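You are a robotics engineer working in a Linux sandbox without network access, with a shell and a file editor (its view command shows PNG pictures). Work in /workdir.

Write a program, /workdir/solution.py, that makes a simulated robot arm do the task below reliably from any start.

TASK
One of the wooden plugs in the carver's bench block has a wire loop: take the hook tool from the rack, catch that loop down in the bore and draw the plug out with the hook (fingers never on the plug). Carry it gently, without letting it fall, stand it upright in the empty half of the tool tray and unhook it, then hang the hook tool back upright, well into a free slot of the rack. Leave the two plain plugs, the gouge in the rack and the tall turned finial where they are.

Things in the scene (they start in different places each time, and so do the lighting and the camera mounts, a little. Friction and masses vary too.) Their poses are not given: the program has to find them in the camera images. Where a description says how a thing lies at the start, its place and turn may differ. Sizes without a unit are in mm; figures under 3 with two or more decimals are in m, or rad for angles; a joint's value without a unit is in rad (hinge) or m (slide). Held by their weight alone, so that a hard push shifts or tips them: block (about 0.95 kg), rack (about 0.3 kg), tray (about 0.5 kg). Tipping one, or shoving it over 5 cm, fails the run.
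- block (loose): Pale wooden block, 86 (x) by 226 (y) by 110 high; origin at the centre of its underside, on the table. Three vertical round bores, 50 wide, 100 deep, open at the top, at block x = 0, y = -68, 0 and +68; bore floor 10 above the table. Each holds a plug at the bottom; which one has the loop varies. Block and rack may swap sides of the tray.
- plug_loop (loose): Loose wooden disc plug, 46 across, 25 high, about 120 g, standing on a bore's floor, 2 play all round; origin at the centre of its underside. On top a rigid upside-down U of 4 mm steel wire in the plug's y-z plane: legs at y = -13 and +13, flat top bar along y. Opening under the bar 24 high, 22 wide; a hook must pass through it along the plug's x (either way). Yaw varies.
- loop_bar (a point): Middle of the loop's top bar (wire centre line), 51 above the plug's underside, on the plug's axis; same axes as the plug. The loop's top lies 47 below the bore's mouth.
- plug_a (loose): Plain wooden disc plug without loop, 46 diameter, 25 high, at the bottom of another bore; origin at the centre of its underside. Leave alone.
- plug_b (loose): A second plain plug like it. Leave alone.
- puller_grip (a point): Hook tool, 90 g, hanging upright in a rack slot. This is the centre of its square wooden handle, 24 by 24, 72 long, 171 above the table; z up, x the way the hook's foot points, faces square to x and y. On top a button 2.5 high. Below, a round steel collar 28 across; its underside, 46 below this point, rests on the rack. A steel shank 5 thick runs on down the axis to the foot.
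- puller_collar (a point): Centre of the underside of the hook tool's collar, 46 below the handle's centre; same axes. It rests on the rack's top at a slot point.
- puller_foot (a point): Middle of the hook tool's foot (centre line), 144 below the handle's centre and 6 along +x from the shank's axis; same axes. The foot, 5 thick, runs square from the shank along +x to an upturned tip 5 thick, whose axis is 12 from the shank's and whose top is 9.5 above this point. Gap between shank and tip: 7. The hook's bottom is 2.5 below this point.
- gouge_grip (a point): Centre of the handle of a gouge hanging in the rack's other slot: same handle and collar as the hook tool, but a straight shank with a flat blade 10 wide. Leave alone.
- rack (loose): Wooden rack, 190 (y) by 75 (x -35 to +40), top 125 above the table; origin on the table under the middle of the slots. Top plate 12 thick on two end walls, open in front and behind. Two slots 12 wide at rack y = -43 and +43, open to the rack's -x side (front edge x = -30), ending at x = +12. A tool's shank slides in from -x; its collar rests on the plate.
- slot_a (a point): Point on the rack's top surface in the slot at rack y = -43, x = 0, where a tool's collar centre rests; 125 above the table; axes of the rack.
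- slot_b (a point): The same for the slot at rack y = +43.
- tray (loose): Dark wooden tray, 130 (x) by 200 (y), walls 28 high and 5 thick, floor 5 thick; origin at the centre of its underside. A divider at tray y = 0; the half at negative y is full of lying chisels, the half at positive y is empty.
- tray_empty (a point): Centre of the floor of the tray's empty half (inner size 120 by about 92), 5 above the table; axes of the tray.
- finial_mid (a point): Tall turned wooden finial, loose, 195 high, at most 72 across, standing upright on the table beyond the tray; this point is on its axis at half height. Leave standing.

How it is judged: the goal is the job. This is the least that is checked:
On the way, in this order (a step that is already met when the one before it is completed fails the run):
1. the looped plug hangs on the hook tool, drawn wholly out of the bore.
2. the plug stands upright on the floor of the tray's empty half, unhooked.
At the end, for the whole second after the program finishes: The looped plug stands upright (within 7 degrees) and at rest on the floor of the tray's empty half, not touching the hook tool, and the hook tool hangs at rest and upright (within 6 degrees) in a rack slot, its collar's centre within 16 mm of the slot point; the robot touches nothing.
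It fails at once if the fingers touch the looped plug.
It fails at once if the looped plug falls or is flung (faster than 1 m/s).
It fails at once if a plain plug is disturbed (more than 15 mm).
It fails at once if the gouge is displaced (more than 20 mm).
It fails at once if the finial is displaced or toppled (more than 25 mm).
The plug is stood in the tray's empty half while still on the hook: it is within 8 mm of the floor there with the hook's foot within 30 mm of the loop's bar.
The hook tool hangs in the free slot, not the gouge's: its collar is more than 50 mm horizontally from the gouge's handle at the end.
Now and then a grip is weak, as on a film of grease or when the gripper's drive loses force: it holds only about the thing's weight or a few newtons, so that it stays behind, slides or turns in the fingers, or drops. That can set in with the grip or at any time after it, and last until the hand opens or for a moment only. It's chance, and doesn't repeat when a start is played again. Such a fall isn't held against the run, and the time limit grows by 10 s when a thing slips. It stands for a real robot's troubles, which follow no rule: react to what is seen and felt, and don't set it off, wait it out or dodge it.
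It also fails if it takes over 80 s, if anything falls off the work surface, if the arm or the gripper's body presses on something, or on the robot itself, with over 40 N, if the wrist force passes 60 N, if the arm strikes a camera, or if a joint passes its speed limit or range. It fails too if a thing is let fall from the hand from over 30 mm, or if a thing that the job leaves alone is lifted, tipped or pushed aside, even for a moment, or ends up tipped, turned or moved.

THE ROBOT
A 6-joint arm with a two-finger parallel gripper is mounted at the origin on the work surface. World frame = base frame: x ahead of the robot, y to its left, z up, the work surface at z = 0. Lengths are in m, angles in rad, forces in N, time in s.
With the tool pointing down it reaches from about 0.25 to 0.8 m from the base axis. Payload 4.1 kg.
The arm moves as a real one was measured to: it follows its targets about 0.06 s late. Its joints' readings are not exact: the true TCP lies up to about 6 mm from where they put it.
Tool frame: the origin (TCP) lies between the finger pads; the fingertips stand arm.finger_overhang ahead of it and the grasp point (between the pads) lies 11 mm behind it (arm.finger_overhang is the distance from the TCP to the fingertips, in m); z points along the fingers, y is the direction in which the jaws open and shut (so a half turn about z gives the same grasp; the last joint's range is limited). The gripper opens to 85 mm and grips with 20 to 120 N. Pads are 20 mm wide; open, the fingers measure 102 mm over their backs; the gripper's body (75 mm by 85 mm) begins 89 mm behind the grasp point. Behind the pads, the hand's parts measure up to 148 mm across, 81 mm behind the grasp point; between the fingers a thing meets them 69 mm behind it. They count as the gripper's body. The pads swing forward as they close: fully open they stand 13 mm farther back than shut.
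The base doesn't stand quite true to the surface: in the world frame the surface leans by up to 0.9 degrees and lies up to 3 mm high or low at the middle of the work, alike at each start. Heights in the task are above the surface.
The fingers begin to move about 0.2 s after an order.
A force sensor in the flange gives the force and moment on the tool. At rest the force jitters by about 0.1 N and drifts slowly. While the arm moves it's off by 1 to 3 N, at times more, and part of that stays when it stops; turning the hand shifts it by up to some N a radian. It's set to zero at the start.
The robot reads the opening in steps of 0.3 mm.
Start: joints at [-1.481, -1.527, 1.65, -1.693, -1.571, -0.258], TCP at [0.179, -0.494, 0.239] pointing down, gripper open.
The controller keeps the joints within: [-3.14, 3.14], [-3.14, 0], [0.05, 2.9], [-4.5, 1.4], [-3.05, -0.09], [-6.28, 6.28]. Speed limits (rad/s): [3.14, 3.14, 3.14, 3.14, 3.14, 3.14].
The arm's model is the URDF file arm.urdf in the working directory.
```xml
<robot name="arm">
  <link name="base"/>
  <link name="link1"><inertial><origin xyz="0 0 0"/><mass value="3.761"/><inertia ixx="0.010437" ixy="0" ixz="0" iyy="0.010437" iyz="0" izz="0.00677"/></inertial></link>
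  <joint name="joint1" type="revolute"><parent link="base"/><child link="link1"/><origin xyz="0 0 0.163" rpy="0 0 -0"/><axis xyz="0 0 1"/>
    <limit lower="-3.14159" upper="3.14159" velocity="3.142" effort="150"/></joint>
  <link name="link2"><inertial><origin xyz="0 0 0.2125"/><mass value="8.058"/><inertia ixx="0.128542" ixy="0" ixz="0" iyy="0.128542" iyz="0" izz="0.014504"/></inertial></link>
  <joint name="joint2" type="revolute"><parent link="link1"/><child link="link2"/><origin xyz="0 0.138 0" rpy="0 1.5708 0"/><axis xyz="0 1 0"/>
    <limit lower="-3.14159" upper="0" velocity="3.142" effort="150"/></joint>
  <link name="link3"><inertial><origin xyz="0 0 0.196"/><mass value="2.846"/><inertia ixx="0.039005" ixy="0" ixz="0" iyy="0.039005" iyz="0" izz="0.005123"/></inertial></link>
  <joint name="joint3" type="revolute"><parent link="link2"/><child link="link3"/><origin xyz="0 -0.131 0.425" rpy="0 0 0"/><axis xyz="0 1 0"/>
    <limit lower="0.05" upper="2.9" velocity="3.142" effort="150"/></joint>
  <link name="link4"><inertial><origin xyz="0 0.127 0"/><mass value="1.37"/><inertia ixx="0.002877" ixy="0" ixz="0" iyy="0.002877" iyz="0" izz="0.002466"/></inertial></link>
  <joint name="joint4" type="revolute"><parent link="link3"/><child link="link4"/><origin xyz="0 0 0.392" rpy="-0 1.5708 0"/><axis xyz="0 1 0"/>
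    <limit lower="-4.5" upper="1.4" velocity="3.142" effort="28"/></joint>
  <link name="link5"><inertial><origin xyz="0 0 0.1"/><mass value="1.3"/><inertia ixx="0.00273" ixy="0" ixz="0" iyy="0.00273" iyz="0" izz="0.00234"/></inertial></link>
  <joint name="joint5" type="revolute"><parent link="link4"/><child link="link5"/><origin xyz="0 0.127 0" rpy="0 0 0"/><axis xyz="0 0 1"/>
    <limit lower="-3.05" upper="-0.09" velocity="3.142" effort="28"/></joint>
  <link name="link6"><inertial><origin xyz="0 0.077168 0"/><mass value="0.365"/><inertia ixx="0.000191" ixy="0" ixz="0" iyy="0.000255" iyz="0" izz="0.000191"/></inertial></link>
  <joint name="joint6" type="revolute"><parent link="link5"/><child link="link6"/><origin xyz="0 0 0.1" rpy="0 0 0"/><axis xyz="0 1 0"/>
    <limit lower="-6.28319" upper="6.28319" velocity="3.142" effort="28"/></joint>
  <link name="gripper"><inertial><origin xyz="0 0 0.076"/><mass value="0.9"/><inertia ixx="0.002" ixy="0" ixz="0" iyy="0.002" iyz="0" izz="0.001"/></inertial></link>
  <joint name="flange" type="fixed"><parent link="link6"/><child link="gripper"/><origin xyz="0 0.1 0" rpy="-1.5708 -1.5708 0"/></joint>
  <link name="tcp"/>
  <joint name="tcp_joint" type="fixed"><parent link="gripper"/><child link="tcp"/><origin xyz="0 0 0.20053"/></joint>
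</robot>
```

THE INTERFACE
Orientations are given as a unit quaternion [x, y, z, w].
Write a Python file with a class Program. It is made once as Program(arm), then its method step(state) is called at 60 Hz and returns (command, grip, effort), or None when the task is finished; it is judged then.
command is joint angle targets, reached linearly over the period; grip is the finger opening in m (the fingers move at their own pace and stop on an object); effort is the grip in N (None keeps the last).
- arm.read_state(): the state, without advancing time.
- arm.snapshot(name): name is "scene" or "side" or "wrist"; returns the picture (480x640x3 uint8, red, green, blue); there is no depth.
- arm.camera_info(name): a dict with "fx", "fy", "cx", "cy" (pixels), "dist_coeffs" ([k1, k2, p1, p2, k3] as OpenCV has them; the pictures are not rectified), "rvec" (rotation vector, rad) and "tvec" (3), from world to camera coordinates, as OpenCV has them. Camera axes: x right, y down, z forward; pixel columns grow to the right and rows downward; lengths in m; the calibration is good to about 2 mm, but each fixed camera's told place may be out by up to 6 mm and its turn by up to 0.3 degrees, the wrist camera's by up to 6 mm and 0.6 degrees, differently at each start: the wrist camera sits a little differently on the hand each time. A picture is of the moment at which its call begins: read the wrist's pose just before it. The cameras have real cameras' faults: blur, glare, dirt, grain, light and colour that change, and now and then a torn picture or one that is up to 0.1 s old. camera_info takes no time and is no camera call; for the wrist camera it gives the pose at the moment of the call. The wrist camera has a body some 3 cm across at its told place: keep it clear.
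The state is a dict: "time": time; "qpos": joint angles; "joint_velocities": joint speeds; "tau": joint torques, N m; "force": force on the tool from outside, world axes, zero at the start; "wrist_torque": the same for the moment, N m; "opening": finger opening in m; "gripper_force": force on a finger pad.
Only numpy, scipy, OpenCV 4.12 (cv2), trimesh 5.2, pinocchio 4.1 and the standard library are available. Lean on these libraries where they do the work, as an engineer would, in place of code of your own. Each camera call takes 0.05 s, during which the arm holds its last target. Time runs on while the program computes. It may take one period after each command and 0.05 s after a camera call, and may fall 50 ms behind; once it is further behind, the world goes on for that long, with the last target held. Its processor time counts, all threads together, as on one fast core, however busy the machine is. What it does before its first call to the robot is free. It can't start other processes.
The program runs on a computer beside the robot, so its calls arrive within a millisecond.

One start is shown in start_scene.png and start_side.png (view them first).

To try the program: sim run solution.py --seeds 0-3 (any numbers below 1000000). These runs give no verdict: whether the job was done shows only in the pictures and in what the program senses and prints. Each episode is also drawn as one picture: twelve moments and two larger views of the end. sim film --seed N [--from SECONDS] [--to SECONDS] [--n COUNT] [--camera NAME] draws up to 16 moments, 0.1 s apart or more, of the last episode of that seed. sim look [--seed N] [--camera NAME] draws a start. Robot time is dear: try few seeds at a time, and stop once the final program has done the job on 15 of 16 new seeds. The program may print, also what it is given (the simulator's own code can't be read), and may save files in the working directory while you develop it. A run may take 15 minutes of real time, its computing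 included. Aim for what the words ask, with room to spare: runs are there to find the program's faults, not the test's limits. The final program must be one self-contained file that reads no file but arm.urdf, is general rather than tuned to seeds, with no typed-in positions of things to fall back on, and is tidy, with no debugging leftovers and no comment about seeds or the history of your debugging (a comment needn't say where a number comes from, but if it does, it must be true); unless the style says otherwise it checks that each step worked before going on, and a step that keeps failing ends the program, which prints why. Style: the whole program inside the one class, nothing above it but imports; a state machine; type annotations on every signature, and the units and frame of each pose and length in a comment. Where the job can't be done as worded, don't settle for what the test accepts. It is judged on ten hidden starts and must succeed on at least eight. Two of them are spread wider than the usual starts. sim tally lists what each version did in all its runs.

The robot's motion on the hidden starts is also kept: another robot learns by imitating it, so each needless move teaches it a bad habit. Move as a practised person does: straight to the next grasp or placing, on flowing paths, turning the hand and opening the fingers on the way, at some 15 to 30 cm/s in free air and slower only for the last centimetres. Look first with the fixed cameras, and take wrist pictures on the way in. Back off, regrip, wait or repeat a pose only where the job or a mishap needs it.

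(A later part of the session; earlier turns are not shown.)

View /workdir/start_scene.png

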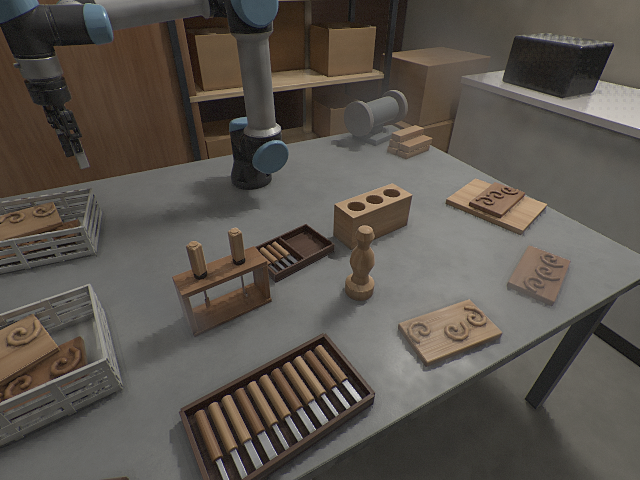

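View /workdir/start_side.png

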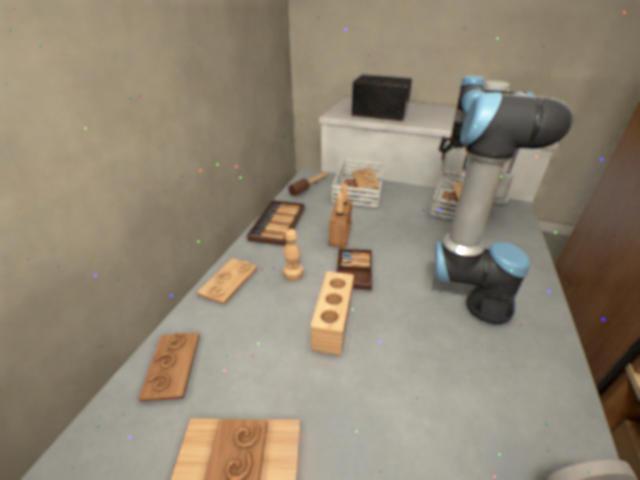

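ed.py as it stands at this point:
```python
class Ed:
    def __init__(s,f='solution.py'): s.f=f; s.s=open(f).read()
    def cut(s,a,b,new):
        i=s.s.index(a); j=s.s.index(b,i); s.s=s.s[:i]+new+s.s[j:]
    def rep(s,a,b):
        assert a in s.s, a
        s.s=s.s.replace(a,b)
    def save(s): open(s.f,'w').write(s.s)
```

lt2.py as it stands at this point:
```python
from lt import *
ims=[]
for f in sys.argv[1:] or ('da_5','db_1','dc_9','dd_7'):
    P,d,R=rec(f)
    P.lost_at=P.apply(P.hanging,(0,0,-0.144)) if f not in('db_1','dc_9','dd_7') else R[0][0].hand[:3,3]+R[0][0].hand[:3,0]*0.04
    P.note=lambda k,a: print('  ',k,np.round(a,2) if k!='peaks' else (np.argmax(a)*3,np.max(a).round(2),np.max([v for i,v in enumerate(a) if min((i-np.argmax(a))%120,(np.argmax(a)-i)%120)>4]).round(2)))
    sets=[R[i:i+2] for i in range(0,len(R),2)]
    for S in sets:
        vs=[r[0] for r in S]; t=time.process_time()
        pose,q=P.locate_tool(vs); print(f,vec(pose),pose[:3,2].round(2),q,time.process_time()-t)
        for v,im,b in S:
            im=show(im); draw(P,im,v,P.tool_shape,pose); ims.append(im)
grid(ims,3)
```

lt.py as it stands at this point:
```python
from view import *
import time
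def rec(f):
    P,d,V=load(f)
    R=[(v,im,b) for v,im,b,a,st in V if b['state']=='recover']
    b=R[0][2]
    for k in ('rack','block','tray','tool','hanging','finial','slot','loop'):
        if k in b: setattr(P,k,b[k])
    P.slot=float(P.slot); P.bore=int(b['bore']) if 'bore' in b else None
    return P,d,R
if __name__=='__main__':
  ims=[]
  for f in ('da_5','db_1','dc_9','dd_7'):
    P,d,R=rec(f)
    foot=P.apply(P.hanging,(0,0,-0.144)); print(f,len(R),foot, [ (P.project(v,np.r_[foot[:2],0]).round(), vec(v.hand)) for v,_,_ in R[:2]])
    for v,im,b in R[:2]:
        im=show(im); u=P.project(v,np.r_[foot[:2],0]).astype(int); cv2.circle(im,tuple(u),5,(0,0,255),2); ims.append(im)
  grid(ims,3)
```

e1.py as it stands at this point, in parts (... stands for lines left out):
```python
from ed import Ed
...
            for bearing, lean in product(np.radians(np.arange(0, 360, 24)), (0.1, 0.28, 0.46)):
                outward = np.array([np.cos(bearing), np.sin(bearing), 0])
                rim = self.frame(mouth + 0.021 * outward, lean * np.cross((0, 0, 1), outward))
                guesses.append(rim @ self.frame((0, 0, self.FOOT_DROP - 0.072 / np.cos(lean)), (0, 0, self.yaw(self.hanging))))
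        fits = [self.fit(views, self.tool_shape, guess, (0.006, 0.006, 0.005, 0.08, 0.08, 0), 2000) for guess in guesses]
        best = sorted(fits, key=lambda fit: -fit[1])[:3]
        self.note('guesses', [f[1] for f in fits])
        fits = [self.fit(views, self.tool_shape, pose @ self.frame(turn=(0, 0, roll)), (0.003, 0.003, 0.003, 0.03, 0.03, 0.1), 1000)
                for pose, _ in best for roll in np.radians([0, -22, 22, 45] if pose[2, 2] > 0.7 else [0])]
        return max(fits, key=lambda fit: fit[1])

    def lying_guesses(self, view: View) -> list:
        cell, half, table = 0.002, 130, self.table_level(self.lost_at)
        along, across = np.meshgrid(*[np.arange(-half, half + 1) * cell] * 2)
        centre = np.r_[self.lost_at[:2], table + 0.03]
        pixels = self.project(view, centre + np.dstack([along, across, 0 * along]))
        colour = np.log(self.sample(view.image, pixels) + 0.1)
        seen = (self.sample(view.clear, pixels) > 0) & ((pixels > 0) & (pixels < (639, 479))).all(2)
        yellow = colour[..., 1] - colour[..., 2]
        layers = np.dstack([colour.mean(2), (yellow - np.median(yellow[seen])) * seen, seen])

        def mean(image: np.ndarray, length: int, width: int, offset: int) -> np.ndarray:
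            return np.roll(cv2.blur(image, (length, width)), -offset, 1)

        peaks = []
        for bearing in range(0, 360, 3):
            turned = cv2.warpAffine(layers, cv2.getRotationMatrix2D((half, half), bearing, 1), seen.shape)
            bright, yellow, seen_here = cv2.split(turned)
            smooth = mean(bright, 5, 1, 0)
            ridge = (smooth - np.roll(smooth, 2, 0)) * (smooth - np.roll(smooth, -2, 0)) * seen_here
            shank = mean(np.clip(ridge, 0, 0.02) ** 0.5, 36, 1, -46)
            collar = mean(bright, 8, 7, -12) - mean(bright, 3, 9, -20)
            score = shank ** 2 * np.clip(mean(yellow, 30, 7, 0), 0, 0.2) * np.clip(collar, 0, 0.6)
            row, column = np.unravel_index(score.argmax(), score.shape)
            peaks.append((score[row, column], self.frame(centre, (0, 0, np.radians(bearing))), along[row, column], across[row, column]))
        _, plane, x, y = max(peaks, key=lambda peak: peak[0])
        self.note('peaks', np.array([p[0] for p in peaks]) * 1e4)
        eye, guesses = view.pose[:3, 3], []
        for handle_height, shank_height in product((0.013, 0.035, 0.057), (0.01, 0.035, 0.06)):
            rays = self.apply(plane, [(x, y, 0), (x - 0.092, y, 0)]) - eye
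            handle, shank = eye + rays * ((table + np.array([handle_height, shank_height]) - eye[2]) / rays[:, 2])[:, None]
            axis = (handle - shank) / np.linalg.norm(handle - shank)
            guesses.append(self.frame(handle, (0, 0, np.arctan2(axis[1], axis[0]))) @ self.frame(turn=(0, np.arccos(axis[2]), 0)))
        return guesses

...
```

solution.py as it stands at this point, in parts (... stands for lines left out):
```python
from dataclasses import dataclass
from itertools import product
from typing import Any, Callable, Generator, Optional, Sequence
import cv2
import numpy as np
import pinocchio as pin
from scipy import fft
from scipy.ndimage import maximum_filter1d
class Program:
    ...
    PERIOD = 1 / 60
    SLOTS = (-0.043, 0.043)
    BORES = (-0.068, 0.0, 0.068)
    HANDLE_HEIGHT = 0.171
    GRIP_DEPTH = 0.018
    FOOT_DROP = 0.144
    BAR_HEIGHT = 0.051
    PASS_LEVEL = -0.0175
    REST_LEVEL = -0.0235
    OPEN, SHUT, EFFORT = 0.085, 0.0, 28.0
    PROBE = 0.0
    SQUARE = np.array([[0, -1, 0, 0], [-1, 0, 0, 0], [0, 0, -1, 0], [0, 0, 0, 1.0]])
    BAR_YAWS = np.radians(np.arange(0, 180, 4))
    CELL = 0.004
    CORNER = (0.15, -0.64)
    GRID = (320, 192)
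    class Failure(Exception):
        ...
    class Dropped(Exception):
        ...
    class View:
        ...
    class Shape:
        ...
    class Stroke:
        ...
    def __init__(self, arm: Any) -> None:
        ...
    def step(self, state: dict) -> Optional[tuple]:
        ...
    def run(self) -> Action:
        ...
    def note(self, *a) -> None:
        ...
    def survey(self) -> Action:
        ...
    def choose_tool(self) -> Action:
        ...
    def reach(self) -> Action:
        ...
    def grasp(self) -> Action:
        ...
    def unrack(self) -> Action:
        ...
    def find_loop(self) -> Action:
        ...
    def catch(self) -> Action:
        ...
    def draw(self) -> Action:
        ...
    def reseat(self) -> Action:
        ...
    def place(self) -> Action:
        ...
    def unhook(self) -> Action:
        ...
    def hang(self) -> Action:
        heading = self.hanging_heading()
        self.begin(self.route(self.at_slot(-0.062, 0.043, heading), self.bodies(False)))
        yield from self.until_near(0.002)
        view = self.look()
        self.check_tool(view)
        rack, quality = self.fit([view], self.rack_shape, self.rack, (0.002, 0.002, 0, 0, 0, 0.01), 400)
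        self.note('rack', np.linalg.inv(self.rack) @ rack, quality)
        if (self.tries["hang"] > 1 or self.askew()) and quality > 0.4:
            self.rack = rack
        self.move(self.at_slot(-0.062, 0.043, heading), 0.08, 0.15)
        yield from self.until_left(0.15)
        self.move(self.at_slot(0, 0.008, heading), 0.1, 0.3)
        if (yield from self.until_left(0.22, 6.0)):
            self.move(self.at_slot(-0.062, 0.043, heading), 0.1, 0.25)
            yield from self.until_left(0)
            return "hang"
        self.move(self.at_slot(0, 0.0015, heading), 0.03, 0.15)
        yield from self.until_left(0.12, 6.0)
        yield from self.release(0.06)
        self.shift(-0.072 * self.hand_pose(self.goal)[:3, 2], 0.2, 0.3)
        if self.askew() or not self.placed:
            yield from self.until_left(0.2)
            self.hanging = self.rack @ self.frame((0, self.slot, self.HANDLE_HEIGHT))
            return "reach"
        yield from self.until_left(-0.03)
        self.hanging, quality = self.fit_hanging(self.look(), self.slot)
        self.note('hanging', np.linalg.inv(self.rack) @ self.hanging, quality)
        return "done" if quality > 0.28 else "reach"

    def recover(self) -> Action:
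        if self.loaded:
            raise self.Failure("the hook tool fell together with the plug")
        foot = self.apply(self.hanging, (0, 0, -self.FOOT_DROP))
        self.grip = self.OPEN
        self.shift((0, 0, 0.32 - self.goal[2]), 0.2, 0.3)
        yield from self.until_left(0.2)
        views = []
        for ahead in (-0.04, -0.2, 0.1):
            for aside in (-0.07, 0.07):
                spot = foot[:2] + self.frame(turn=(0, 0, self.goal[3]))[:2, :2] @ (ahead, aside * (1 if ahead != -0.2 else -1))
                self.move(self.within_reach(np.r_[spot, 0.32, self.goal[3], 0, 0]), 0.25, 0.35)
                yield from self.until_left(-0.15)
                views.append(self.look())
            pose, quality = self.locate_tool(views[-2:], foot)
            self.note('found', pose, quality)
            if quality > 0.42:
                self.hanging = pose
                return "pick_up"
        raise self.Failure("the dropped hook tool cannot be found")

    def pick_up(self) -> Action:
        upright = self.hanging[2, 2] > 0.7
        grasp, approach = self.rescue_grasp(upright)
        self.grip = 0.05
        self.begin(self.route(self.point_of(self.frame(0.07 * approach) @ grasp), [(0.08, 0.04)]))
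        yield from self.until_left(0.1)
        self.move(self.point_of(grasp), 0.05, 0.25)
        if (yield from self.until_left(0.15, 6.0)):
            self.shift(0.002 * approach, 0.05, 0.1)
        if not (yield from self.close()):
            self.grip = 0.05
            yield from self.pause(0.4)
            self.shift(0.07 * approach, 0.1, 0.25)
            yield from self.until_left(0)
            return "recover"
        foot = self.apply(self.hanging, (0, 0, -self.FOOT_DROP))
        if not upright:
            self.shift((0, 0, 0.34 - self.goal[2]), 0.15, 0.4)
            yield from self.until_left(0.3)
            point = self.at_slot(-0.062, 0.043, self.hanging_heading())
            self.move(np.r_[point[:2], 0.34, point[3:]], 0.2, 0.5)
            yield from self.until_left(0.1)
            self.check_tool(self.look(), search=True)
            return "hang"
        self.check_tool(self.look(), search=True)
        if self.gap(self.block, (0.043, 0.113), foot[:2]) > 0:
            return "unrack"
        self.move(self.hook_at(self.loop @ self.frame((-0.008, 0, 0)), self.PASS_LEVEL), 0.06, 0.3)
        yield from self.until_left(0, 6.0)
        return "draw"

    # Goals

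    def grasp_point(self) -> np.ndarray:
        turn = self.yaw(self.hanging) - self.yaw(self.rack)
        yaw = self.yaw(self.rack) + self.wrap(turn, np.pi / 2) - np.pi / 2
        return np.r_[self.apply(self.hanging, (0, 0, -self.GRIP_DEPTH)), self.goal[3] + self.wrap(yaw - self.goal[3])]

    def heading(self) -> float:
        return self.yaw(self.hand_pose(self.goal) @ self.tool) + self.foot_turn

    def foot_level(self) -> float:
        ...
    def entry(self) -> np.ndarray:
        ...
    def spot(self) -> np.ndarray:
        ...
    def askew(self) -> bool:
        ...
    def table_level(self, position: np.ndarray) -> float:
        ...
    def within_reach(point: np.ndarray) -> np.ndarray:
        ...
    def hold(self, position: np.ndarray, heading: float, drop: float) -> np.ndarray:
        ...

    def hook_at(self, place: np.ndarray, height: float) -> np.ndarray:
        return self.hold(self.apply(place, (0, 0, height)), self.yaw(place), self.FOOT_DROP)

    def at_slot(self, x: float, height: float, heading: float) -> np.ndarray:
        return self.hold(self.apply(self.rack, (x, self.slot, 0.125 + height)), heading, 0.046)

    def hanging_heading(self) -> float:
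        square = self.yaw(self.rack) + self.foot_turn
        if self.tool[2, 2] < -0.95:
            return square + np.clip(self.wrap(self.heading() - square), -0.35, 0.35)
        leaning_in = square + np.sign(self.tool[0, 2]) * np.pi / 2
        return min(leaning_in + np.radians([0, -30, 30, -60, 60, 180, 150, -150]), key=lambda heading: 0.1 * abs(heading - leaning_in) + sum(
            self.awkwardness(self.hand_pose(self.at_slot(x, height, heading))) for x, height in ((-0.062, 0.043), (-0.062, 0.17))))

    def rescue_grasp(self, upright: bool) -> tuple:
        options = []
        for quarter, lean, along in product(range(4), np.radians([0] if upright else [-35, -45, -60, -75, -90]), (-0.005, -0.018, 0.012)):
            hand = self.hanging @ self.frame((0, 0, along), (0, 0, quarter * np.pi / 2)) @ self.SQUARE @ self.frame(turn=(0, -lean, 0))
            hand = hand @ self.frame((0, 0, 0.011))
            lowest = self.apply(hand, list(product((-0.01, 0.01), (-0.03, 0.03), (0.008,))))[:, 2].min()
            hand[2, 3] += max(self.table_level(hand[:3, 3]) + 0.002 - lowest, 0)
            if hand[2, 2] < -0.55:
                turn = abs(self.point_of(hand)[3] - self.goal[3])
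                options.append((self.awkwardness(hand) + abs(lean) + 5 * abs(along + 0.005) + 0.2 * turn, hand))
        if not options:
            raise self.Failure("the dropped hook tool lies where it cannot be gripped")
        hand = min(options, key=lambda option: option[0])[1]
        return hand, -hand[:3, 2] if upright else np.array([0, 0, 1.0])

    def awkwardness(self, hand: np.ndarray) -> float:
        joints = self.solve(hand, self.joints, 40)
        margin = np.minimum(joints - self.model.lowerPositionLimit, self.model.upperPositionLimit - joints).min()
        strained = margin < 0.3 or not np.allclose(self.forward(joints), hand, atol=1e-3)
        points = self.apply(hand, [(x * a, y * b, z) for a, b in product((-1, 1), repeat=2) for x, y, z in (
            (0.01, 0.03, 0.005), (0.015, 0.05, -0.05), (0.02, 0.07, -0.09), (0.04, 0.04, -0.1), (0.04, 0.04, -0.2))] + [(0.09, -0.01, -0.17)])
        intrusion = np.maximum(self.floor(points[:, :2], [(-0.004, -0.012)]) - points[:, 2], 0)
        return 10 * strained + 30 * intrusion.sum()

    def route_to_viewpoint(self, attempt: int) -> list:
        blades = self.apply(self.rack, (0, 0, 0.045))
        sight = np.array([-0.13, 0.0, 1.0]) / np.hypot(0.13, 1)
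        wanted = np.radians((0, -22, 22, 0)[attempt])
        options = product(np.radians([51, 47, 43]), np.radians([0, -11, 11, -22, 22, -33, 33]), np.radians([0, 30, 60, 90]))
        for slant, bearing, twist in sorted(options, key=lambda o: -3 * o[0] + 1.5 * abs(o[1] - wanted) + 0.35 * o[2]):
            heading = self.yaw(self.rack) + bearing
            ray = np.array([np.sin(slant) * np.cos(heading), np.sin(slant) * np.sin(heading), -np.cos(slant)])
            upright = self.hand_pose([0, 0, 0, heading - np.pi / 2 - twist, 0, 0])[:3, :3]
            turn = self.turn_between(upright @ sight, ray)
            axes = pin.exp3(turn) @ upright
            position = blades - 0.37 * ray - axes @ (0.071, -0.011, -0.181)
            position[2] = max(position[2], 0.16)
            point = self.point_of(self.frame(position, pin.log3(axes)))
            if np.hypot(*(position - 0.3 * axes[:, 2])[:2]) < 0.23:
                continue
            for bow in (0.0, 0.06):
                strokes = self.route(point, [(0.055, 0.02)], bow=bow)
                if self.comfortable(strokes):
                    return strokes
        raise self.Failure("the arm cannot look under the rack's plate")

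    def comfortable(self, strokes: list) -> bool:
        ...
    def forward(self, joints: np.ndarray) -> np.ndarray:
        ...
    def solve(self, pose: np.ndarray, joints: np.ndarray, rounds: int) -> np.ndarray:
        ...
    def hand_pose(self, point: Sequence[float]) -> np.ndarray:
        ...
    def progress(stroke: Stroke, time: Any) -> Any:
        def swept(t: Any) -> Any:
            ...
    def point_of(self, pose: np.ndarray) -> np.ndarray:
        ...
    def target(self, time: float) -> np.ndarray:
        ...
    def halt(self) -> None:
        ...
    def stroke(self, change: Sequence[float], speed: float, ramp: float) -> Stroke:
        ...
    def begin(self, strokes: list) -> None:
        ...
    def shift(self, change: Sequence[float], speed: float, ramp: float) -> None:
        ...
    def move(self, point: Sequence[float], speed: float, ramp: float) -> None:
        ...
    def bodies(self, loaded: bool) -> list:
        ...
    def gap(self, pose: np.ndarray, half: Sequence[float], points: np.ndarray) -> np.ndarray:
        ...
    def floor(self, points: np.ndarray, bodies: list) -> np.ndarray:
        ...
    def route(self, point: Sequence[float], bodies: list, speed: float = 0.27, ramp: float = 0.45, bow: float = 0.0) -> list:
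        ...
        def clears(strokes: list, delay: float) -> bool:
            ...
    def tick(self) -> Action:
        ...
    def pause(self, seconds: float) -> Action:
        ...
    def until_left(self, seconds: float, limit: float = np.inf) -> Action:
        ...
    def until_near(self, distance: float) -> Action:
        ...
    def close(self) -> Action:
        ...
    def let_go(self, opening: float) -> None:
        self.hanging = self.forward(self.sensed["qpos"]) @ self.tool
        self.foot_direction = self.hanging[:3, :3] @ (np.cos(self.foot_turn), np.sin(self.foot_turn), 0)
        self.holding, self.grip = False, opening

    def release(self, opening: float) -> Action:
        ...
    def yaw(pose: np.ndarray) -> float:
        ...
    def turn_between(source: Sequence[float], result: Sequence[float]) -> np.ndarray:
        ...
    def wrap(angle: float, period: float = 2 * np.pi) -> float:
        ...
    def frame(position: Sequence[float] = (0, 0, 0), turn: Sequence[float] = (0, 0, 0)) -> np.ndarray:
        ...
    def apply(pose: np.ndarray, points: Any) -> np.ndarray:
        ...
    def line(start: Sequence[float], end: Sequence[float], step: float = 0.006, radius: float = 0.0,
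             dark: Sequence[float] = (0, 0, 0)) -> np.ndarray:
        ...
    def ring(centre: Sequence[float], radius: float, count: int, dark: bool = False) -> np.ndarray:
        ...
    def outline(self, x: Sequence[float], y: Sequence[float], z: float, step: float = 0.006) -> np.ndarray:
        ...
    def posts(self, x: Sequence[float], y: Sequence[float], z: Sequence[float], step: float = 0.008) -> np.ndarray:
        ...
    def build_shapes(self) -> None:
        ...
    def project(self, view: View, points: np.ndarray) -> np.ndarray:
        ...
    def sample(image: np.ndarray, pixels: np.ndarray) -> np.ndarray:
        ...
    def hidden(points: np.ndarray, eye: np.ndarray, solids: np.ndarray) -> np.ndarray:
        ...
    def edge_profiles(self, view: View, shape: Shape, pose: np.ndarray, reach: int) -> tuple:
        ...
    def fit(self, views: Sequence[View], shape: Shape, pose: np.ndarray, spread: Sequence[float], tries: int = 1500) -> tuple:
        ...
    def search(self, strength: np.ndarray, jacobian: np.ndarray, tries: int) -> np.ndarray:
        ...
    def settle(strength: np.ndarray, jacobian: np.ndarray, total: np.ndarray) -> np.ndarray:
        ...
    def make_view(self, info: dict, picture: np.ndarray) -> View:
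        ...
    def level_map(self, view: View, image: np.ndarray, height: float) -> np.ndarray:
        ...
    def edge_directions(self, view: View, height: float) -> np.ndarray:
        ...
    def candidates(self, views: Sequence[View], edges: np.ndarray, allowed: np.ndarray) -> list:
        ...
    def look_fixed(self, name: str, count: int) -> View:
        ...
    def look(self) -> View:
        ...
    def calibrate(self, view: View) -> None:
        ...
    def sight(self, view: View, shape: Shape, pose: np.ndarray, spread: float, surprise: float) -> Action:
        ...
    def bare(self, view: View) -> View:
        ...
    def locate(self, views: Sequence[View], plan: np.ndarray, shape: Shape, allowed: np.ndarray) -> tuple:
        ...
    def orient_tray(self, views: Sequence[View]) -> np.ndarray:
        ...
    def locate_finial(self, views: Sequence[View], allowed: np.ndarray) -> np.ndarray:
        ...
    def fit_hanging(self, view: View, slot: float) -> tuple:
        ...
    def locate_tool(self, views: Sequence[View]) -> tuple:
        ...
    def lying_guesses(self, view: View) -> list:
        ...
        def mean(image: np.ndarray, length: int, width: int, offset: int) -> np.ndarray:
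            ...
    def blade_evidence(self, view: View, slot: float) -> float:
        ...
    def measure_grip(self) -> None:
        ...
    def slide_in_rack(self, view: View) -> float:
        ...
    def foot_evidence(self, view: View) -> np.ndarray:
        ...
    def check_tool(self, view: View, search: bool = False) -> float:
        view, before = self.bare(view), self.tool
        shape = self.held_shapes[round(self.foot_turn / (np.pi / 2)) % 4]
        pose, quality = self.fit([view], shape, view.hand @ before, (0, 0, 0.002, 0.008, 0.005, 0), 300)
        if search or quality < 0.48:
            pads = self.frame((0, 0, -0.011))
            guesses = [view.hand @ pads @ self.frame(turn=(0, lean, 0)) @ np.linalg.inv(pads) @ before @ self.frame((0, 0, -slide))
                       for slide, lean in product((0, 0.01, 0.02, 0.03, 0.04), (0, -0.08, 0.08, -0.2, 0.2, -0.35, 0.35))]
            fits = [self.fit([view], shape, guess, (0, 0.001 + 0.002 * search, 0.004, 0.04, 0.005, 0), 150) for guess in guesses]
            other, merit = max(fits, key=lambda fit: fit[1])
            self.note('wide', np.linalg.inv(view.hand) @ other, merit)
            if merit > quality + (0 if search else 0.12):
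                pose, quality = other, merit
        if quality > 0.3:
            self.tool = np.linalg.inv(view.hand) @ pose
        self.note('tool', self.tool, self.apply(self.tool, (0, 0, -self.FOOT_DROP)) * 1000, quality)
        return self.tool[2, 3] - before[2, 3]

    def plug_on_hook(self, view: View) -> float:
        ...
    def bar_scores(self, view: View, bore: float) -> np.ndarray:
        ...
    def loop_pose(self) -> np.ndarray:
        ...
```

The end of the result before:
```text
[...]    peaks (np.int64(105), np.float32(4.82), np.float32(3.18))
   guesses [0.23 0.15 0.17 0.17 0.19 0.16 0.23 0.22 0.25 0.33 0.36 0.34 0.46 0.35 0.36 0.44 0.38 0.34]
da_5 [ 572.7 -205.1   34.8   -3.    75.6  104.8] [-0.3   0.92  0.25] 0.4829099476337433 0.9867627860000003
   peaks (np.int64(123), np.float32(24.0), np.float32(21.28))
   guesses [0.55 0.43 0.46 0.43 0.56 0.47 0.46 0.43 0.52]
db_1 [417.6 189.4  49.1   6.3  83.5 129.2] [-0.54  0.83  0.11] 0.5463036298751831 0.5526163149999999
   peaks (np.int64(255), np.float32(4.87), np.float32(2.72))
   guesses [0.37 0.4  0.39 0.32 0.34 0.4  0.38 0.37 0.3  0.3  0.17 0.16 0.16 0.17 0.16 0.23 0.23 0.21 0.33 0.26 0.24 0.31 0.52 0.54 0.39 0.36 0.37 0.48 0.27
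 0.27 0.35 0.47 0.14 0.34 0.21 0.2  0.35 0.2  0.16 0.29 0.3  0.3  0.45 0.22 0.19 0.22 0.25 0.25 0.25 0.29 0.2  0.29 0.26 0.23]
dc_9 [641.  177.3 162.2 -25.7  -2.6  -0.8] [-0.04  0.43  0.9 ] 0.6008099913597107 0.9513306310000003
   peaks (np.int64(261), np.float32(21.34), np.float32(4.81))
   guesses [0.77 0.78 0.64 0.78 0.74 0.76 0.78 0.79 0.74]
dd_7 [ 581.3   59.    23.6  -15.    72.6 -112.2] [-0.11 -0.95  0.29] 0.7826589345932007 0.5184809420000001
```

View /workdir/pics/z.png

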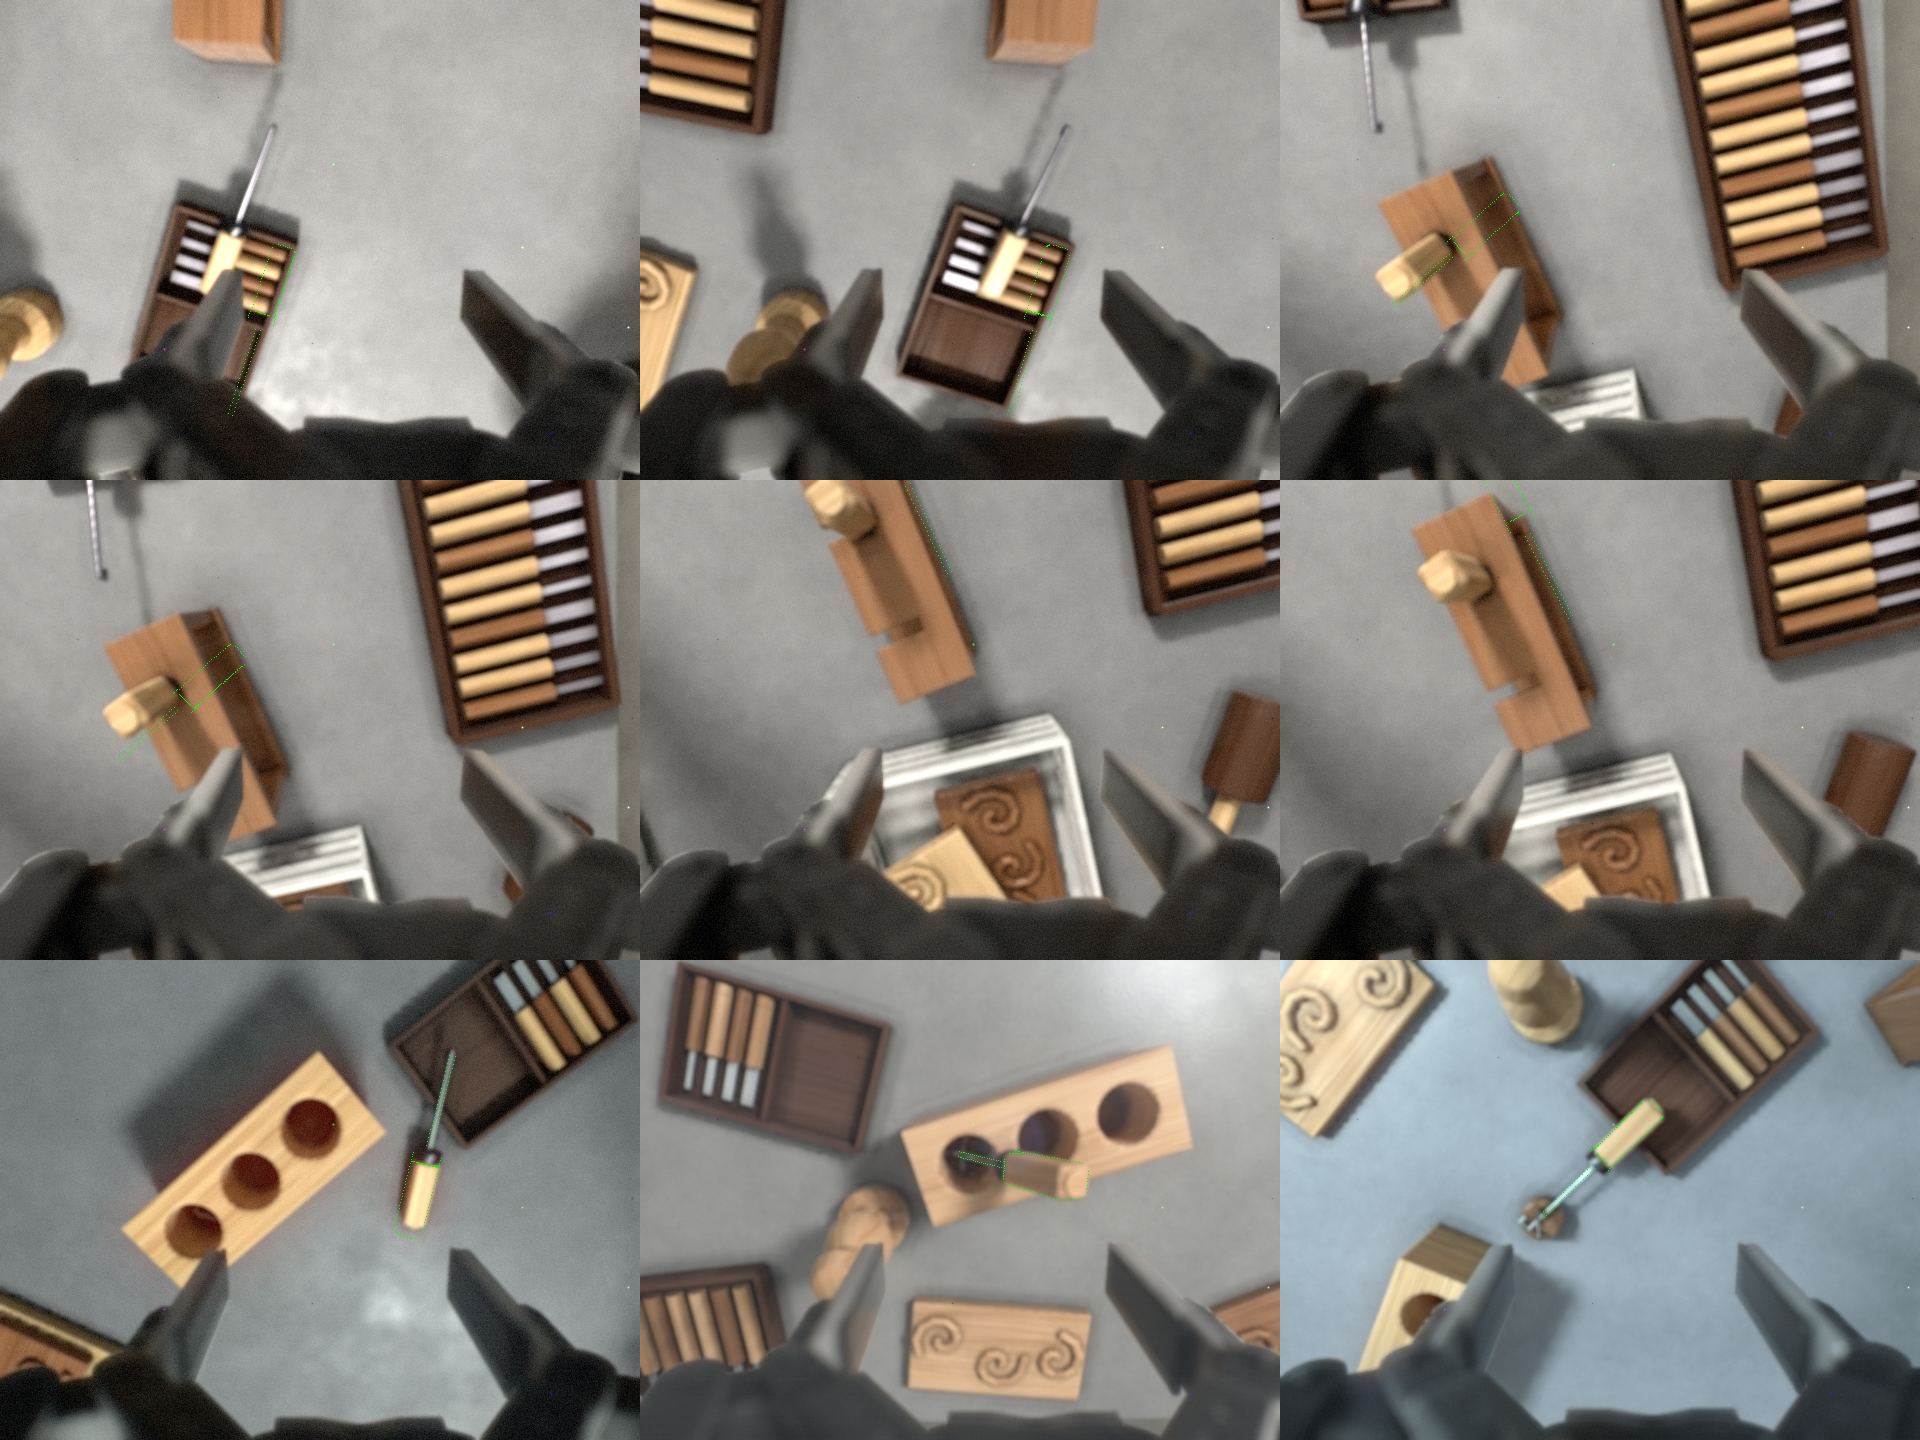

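```bash
cd /workdir && cat > e1.py <<'E'
from ed import Ed
e=Ed()
e.cut("        yellow = colour[..., 1] - colour[..., 2]","        def mean(image",'''        tint = colour - np.median(colour[seen], 0)
        grey = np.clip(1 - (tint[..., 0] - tint[..., 2]) / 0.25, 0, 1) * seen
        pale = np.clip(np.exp(tint[..., 1]) - np.exp(tint[..., 2]), 0, 0.3) * seen
        layers = np.dstack([colour.mean(2), grey, pale])

''')
e.cut("            bright, yellow, seen_here","            row, column = np.unravel_index(score.argmax(), score.shape)",'''            bright, grey, pale = cv2.split(turned)
            smooth = mean(bright, 5, 1, 0)
            ridge = (smooth - np.roll(smooth, 2, 0)) * (smooth - np.roll(smooth, -2, 0))
            shank = mean(np.clip(ridge, 0, 0.04) ** 0.5 * grey, 36, 1, -46)
            collar = mean(bright, 8, 7, -12) - mean(bright, 3, 9, -20)
            score = shank ** 2 * mean(pale, 30, 7, 0) * np.clip(collar, 0, 0.6)
''')
e.save()
E
python3 e1.py;OMP_NUM_THREADS=1 python3 lt2.py
```

View /workdir/pics/z.png

```text
   peaks (np.int64(84), np.float32(39.81), np.float32(10.84))
   peaks (np.int64(84), np.float32(24.07), np.float32(7.71))
   guesses [0.44 0.45 0.45 0.39 0.42 0.46 0.37 0.41 0.4  0.39 0.41 0.36 0.43 0.46 0.47 0.35 0.38 0.39]
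da_5 [ 510.2  -50.2   28.8 -170.7   78.7  -85.8] [ 0.09  0.98 -0.19] 0.49309977889060974 1.193926446
   peaks (np.int64(267), np.float32(0.48), np.float32(0.3))
   peaks (np.int64(270), np.float32(1.31), np.float32(0.59))
   guesses [0.19 0.27 0.17 0.21 0.2  0.24 0.22 0.2  0.2  0.19 0.18 0.14 0.21 0.21 0.16 0.22 0.2  0.2 ]
da_5 [ 474.  -229.6   20.6 -122.2   87.7  137.2] [-0.19 -0.98 -0.02] 0.2718394696712494 0.9551018609999999
   peaks (np.int64(198), np.float32(2.28), np.float32(0.29))
   peaks (np.int64(195), np.float32(3.12), np.float32(0.42))
   guesses [0.23 0.15 0.17 0.17 0.19 0.16 0.23 0.22 0.25 0.2  0.15 0.2  0.22 0.18 0.15 0.2  0.21 0.23]
da_5 [ 583.3 -427.4   63.9  -16.1   83.4 -178.7] [-0.95 -0.3   0.11] 0.25177672505378723 1.2101563659999997
   peaks (np.int64(126), np.float32(70.85), np.float32(7.43))
   guesses [0.56 0.45 0.46 0.54 0.42 0.46 0.46 0.47 0.5 ]
db_1 [417.2 189.2  48.3  21.3  83.  144.4] [-0.54  0.83  0.11] 0.5697245001792908 0.41150178400000037
   peaks (np.int64(255), np.float32(1.88), np.float32(1.65))
   guesses [0.37 0.4  0.39 0.32 0.34 0.4  0.38 0.37 0.3  0.3  0.17 0.16 0.16 0.17 0.16 0.23 0.23 0.21 0.33 0.26 0.24 0.31 0.52 0.54 0.39 0.36 0.37 0.48 0.27
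 0.27 0.35 0.47 0.14 0.34 0.21 0.2  0.35 0.2  0.16 0.29 0.3  0.3  0.45 0.22 0.19 0.22 0.25 0.25 0.25 0.29 0.2  0.29 0.26 0.23]
dc_9 [641.  177.3 162.2 -25.7  -2.6  -0.8] [-0.04  0.43  0.9 ] 0.6008099913597107 0.9683424800000004
   peaks (np.int64(261), np.float32(46.26), np.float32(2.34))
   guesses [0.77 0.78 0.64 0.78 0.74 0.76 0.78 0.79 0.74]
dd_7 [ 581.3   59.    23.6  -15.    72.6 -112.2] [-0.11 -0.95  0.29] 0.7826589345932007 0.6902105929999998
```

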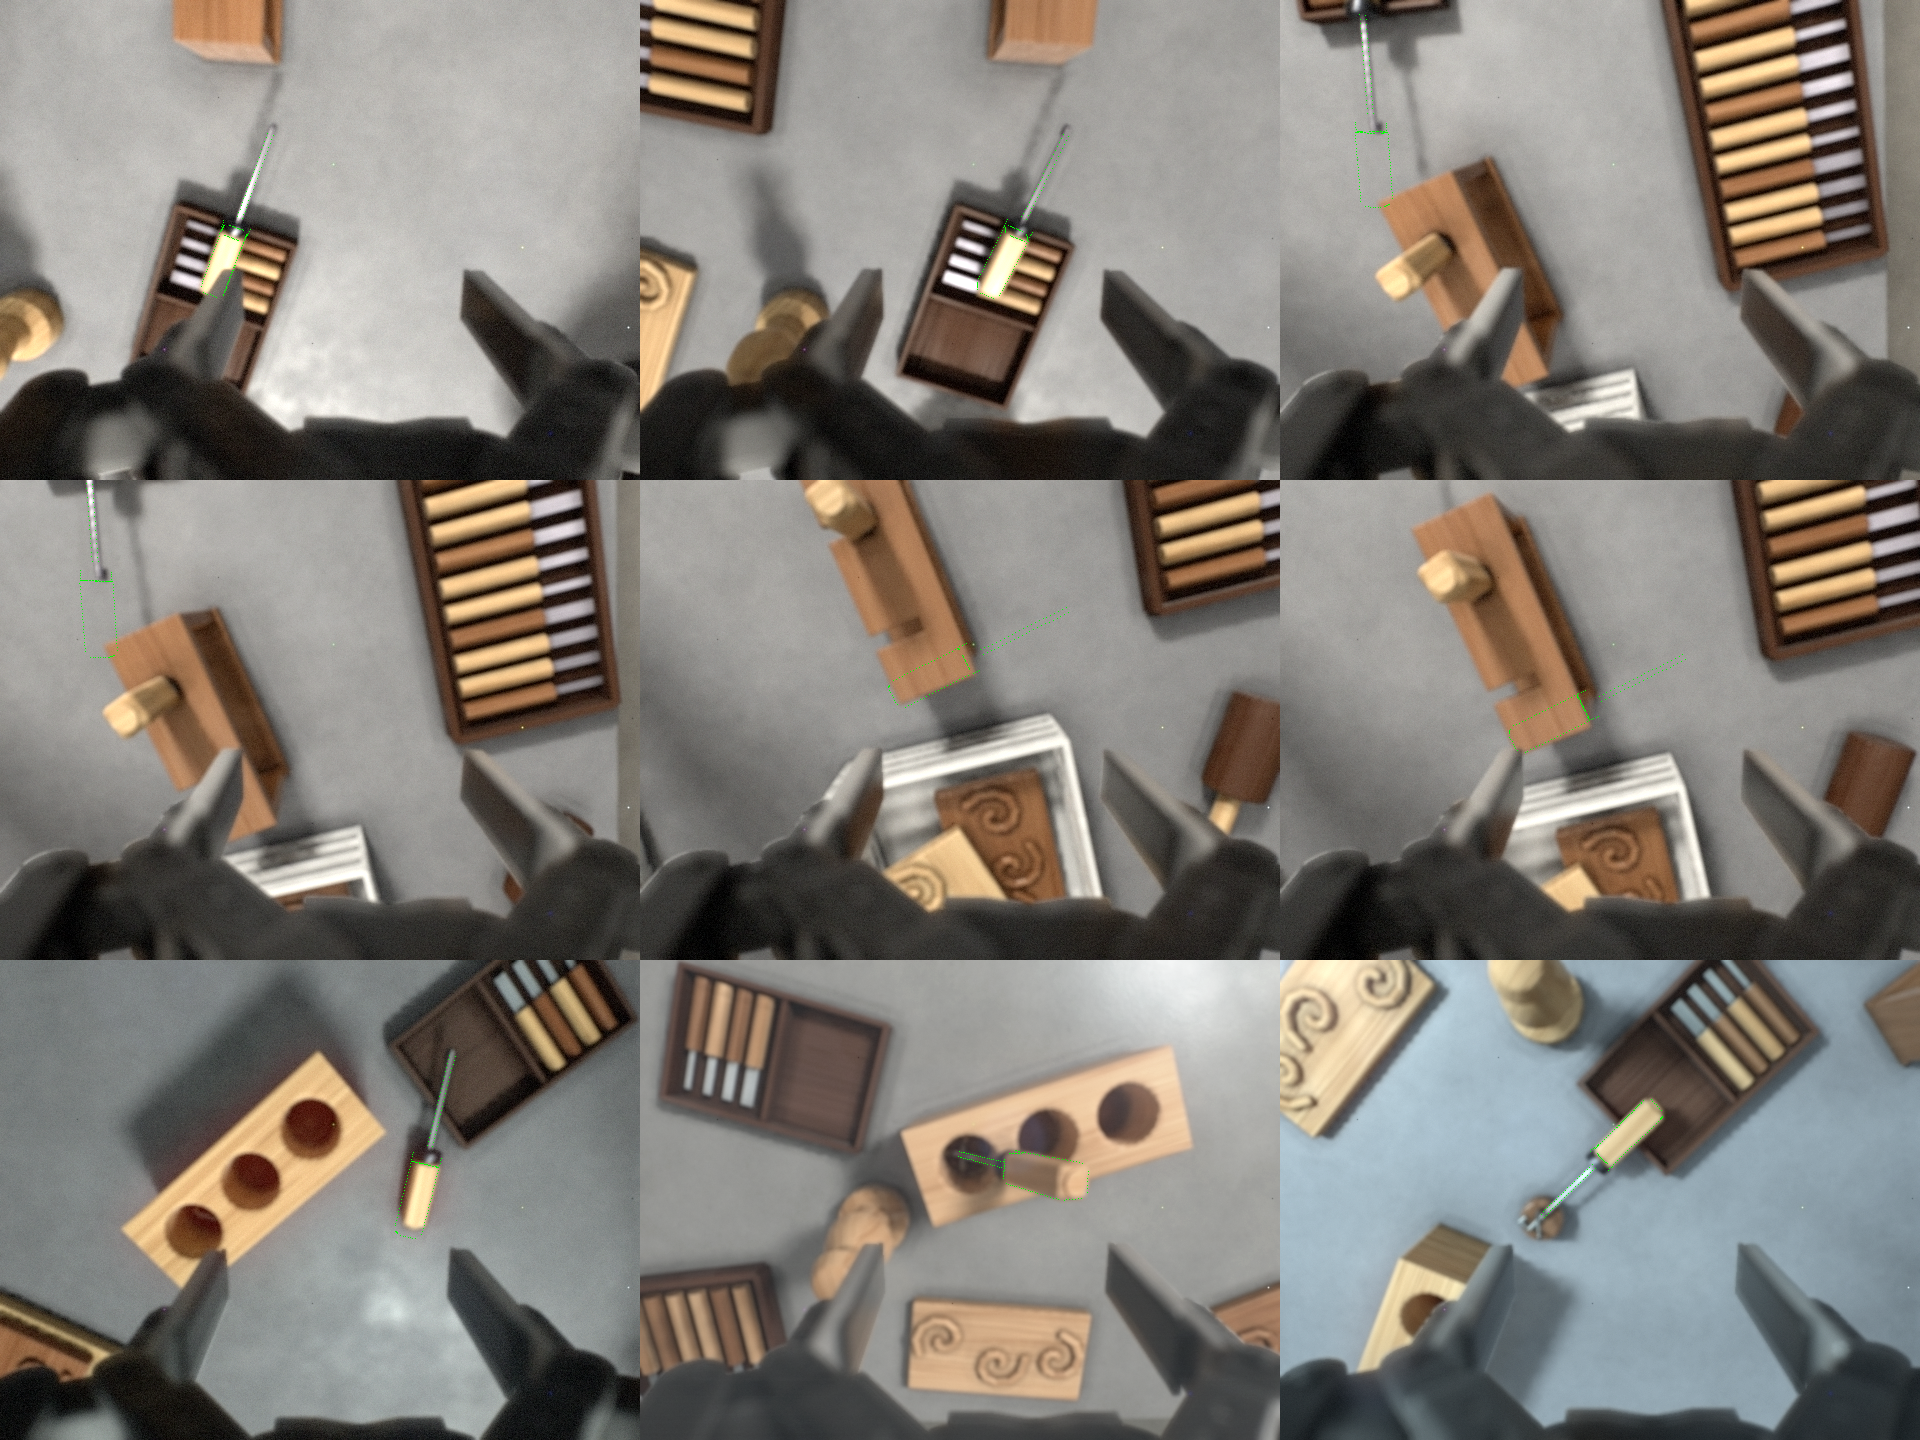

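```bash
cd /workdir && cat > e1.py <<'E'
from ed import Ed
e=Ed()
e.cut("    def recover(self)","    # Goals",'''    def recover(self) -> Action:
        if self.loaded:
            raise self.Failure("the hook tool fell together with the plug")
        self.grip = self.OPEN
        self.shift((0, 0, 0.32 - self.goal[2]), 0.2, 0.3)
        yield from self.until_left(0.2)
        axes = self.frame(turn=(0, 0, self.goal[3]))[:2, :2]
        for sweep in (((-0.03, -0.07), (0.03, 0.07)), ((-0.12, 0.07), (-0.18, -0.07)), ((0.12, -0.07), (0.18, 0.07))):
            views = []
            for offset in sweep:
                self.move(self.within_reach(np.r_[self.lost_at[:2] + axes @ offset, 0.32, self.goal[3]]), 0.25, 0.35)
                yield from self.until_left(-0.15)
                views.append(self.look())
            pose, quality = self.locate_tool(views)
            self.note('found', pose, pose[:3, 2], quality)
            if quality > 0.4:
                self.hanging, self.overviews = pose, views
                return "pick_up"
        raise self.Failure("the dropped hook tool cannot be found")

    def pick_up(self) -> Action:
        upright = self.hanging[2, 2] > 0.7
        self.foot_direction = self.foot_direction * (0.3 if upright else 0)
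        grasp, back = self.rescue_grasp(upright)
        self.grip = 0.06
        self.begin(self.route(self.point_of(self.frame(back) @ grasp), [(0.3, 0.05)], 0.2))
        yield from self.until_left(-0.1, 12.0)
        pose, quality = self.fit([self.look()], self.tool_shape, self.hanging, (0.003, 0.003, 0.003, 0.02, 0.02, 0.03), 2000)
        self.note('closer', np.linalg.inv(self.hanging) @ pose, quality)
        if quality > 0.4:
            grasp, self.hanging = pose @ np.linalg.inv(self.hanging) @ grasp, pose
        self.grip = 0.046
        self.move(self.point_of(grasp), 0.06, 0.25)
        if (yield from self.until_left(0.05, 6.0)):
            self.shift(0.03 * back, 0.05, 0.1)
        if not (yield from self.close()):
            self.grip = 0.05
            yield from self.pause(0.4)
            self.shift(back, 0.1, 0.25)
            yield from self.until_left(0)
            return "recover"
        if not upright:
            self.shift(back, 0.1, 0.3)
            yield from self.until_left(-0.1)
            self.check_tool(self.look(), search=True)
            self.begin(self.route(self.at_slot(-0.062, 0.043, self.hanging_heading()), [(0.17, 0.16)], 0.2))
            yield from self.until_left(0.1)
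            return "hang"
        self.check_tool(self.look(), search=True)
        foot = self.apply(self.hand_pose(self.goal) @ self.tool, (0, 0, -self.FOOT_DROP))
        if self.gap(self.block, (0.043, 0.113), foot[:2]) > 0:
            return "unrack"
        self.move(self.hold(foot + (0, 0, 0.003), self.heading(), self.FOOT_DROP), 0.08, 0.3)
        yield from self.until_left(0, 6.0)
        return "draw"

''')
e.cut("    def hanging_heading(","    def route_to_viewpoint(",'''    def hanging_heading(self) -> float:
        square = self.yaw(self.rack) + self.foot_turn
        if self.tool[2, 2] < -0.95:
            return square + np.clip(self.wrap(self.heading() - square), -0.35, 0.35)
        leaning_in = square + np.sign(self.tool[0, 2]) * np.pi / 2
        for heading in leaning_in + np.radians([0, -30, 30, -60, 60, 180, 150, -150]):
            if all(self.clear_at(self.hand_pose(self.at_slot(-0.062, height, heading))) for height in (0.02, 0.17)):
                return heading
        raise self.Failure("the hook tool cannot be hung up the way it is held")

    def rescue_grasp(self, upright: bool) -> tuple:
        options = []
        leans = np.radians([0] if upright else [35, 45, 60, 75, 90])
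        for quarter, lean, along in product(range(4), leans, (-0.005, -0.018, 0.012)):
            hand = self.hanging @ self.frame((0, 0, along), (0, 0, quarter * np.pi / 2)) @ self.SQUARE @ self.frame(turn=(0, lean, 0))
            hand = hand @ self.frame((0, 0, 0.011))
            if not upright:
                tips = self.apply(hand, list(product((-0.01, 0.01), (-0.02, 0.02), (0.008,))))
                hand[2, 3] += max(self.apply(self.hanging, (0, 0, along))[2] - 0.01 - tips[:, 2].min(), 0)
            if hand[2, 2] < -0.6:
                options.append((lean + 5 * abs(along + 0.005) + 0.2 * abs(self.point_of(hand)[3] - self.goal[3]), hand))
        for _, hand in sorted(options, key=lambda option: option[0]):
            if self.clear_at(hand):
                return hand, 0.07 * (-hand[:3, 2] if upright else np.array([0, 0, 1.0]))
        raise self.Failure("the dropped hook tool lies where it cannot be gripped")

    def clear_at(self, hand: np.ndarray) -> bool:
        joints = self.solve(hand, self.joints, 40)
        margin = np.minimum(joints - self.model.lowerPositionLimit, self.model.upperPositionLimit - joints).min()
        if margin < 0.3 or not np.allclose(self.forward(joints), hand, atol=1e-3):
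            return False
        wrist = np.array([self.data.oMi[k].translation for k in (4, 5, 6)])
        corners = [(x * a, y * b, z) for a, b in product((-1, 1), repeat=2) for x, y, z in (
            (0.015, 0.05, -0.05), (0.02, 0.07, -0.09), (0.04, 0.04, -0.1), (0.04, 0.04, -0.2))]
        body = self.apply(hand, corners + [(0.09, -0.01, -0.17)])
        tips = self.apply(hand, list(product((-0.01, 0.01), (-0.03, 0.03), (0.0,))))
        return bool(np.linalg.norm(wrist[:, :2], axis=1).min() > 0.22
                    and (wrist[:, 2] > self.floor(wrist[:, :2], [(0.07, 0.07)])).all()
                    and (body[:, 2] > np.maximum(self.floor(body[:, :2], [(0.0, -0.005)]), 0.01)).all()
                    and (tips[:, 2] > self.floor(tips[:, :2], [(-0.006, -0.06)])).all())

''')
e.rep('''        self.holding, self.grip = False, opening
''','''        self.lost_at = self.apply(self.hanging, (0, 0, -self.FOOT_DROP))
        self.holding, self.grip = False, opening
''')
e.rep('''        _, plane, x, y = max(peaks, key=lambda peak: peak[0])
        self.note('peaks', np.array([p[0] for p in peaks]) * 1e4)
''','''        score, plane, x, y = max(peaks, key=lambda peak: peak[0])
        self.note('peaks', score * 1e4)
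        if score < 6e-4:
            return []
''')
e.rep('''        fits = [self.fit(views, self.tool_shape, pose @ self.frame(turn=(0, 0, roll)), (0.003, 0.003, 0.003, 0.03, 0.03, 0.1), 1000)
                for pose, _ in best for roll in np.radians([0, -22, 22, 45] if pose[2, 2] > 0.7 else [0])]
        return max(fits, key=lambda fit: fit[1])''','''        fits = [self.fit(views, self.tool_shape, pose @ self.frame(turn=(0, 0, roll)), (0.003, 0.003, 0.003, 0.03, 0.03, 0.05), 1000)
                for pose, _ in best for roll in np.radians(range(-45, 45, 10) if pose[2, 2] > 0.7 else [0])]
        return max(fits, key=lambda fit: fit[1], default=(self.hanging, 0.0))''')
e.rep("                self.hanging, self.overviews = pose, views\n","                self.hanging = pose\n")
e.rep('''        shape = self.held_shapes[round(self.foot_turn / (np.pi / 2)) % 4]
''','''        shape = self.held_shapes[round(self.foot_turn / (np.pi / 2)) % 4] if self.tool[2, 2] < -0.9 else self.tool_shape
''')
e.rep("self.rack, (0.002, 0.002, 0, 0, 0, 0.01), 400)","self.rack, (0.003, 0.003, 0.002 * self.askew(), 0, 0, 0.01), 600)")
e.save()
E
python3 e1.py
cat > lt3.py <<'E'
from lt import *
P,d,R=rec('da_5'); P.lost_at=P.apply(P.hanging,(0,0,-0.144))
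pose,q=P.locate_tool([r[0] for r in R[:2]]); P.hanging=pose; print(vec(pose),q)
st=[p for p in d['pics'] if p[4]['state']=='recover'][1][3]; P.joints=np.array(st['qpos']); P.goal=np.zeros(6); P.goal=P.point_of(P.forward(P.joints))
t=time.process_time(); g,b=P.rescue_grasp(False); print(vec(g),g[:3,2],P.point_of(g),P.solve(g,P.joints,40),time.process_time()-t)
P.tool=np.linalg.inv(g)@pose; print(P.tool.round(3)); P.foot_turn=0; P.goal=P.point_of(g); P.joints=P.solve(g,P.joints,40)
h=P.hanging_heading(); p=P.at_slot(-0.062,0.043,h); print(h,p,P.hand_pose(p)[:3,2],P.solve(P.hand_pose(p),P.joints,40))
E
python3 lt3.py
```

```text
[ 510.5  -50.3   29.4 -167.5   78.7  -82.7] 0.4700741767883301
[509.8 -62.4  33.7 176.8  41.   82.9] [-0.0248 -0.6563 -0.7541] [ 0.5098 -0.0624  0.0337  1.4686 -0.7161  0.0271] [ 0.0017 -1.19    2.0372 -2.3836 -2.2867 -1.4541] 0.0468660729999999
[[ 0.5   -0.     0.866  0.012]
 [-0.    -1.    -0.    -0.   ]
 [ 0.866 -0.    -0.5   -0.005]
 [ 0.     0.     0.     1.   ]]
0.7646075079938088 [ 0.516  -0.3962  0.1994  0.7646  0.7249 -0.7557] [ 0.625   0.5995 -0.5   ] [-1.2566 -1.0826  1.4165 -1.2587 -0.6767 -2.3395]
```

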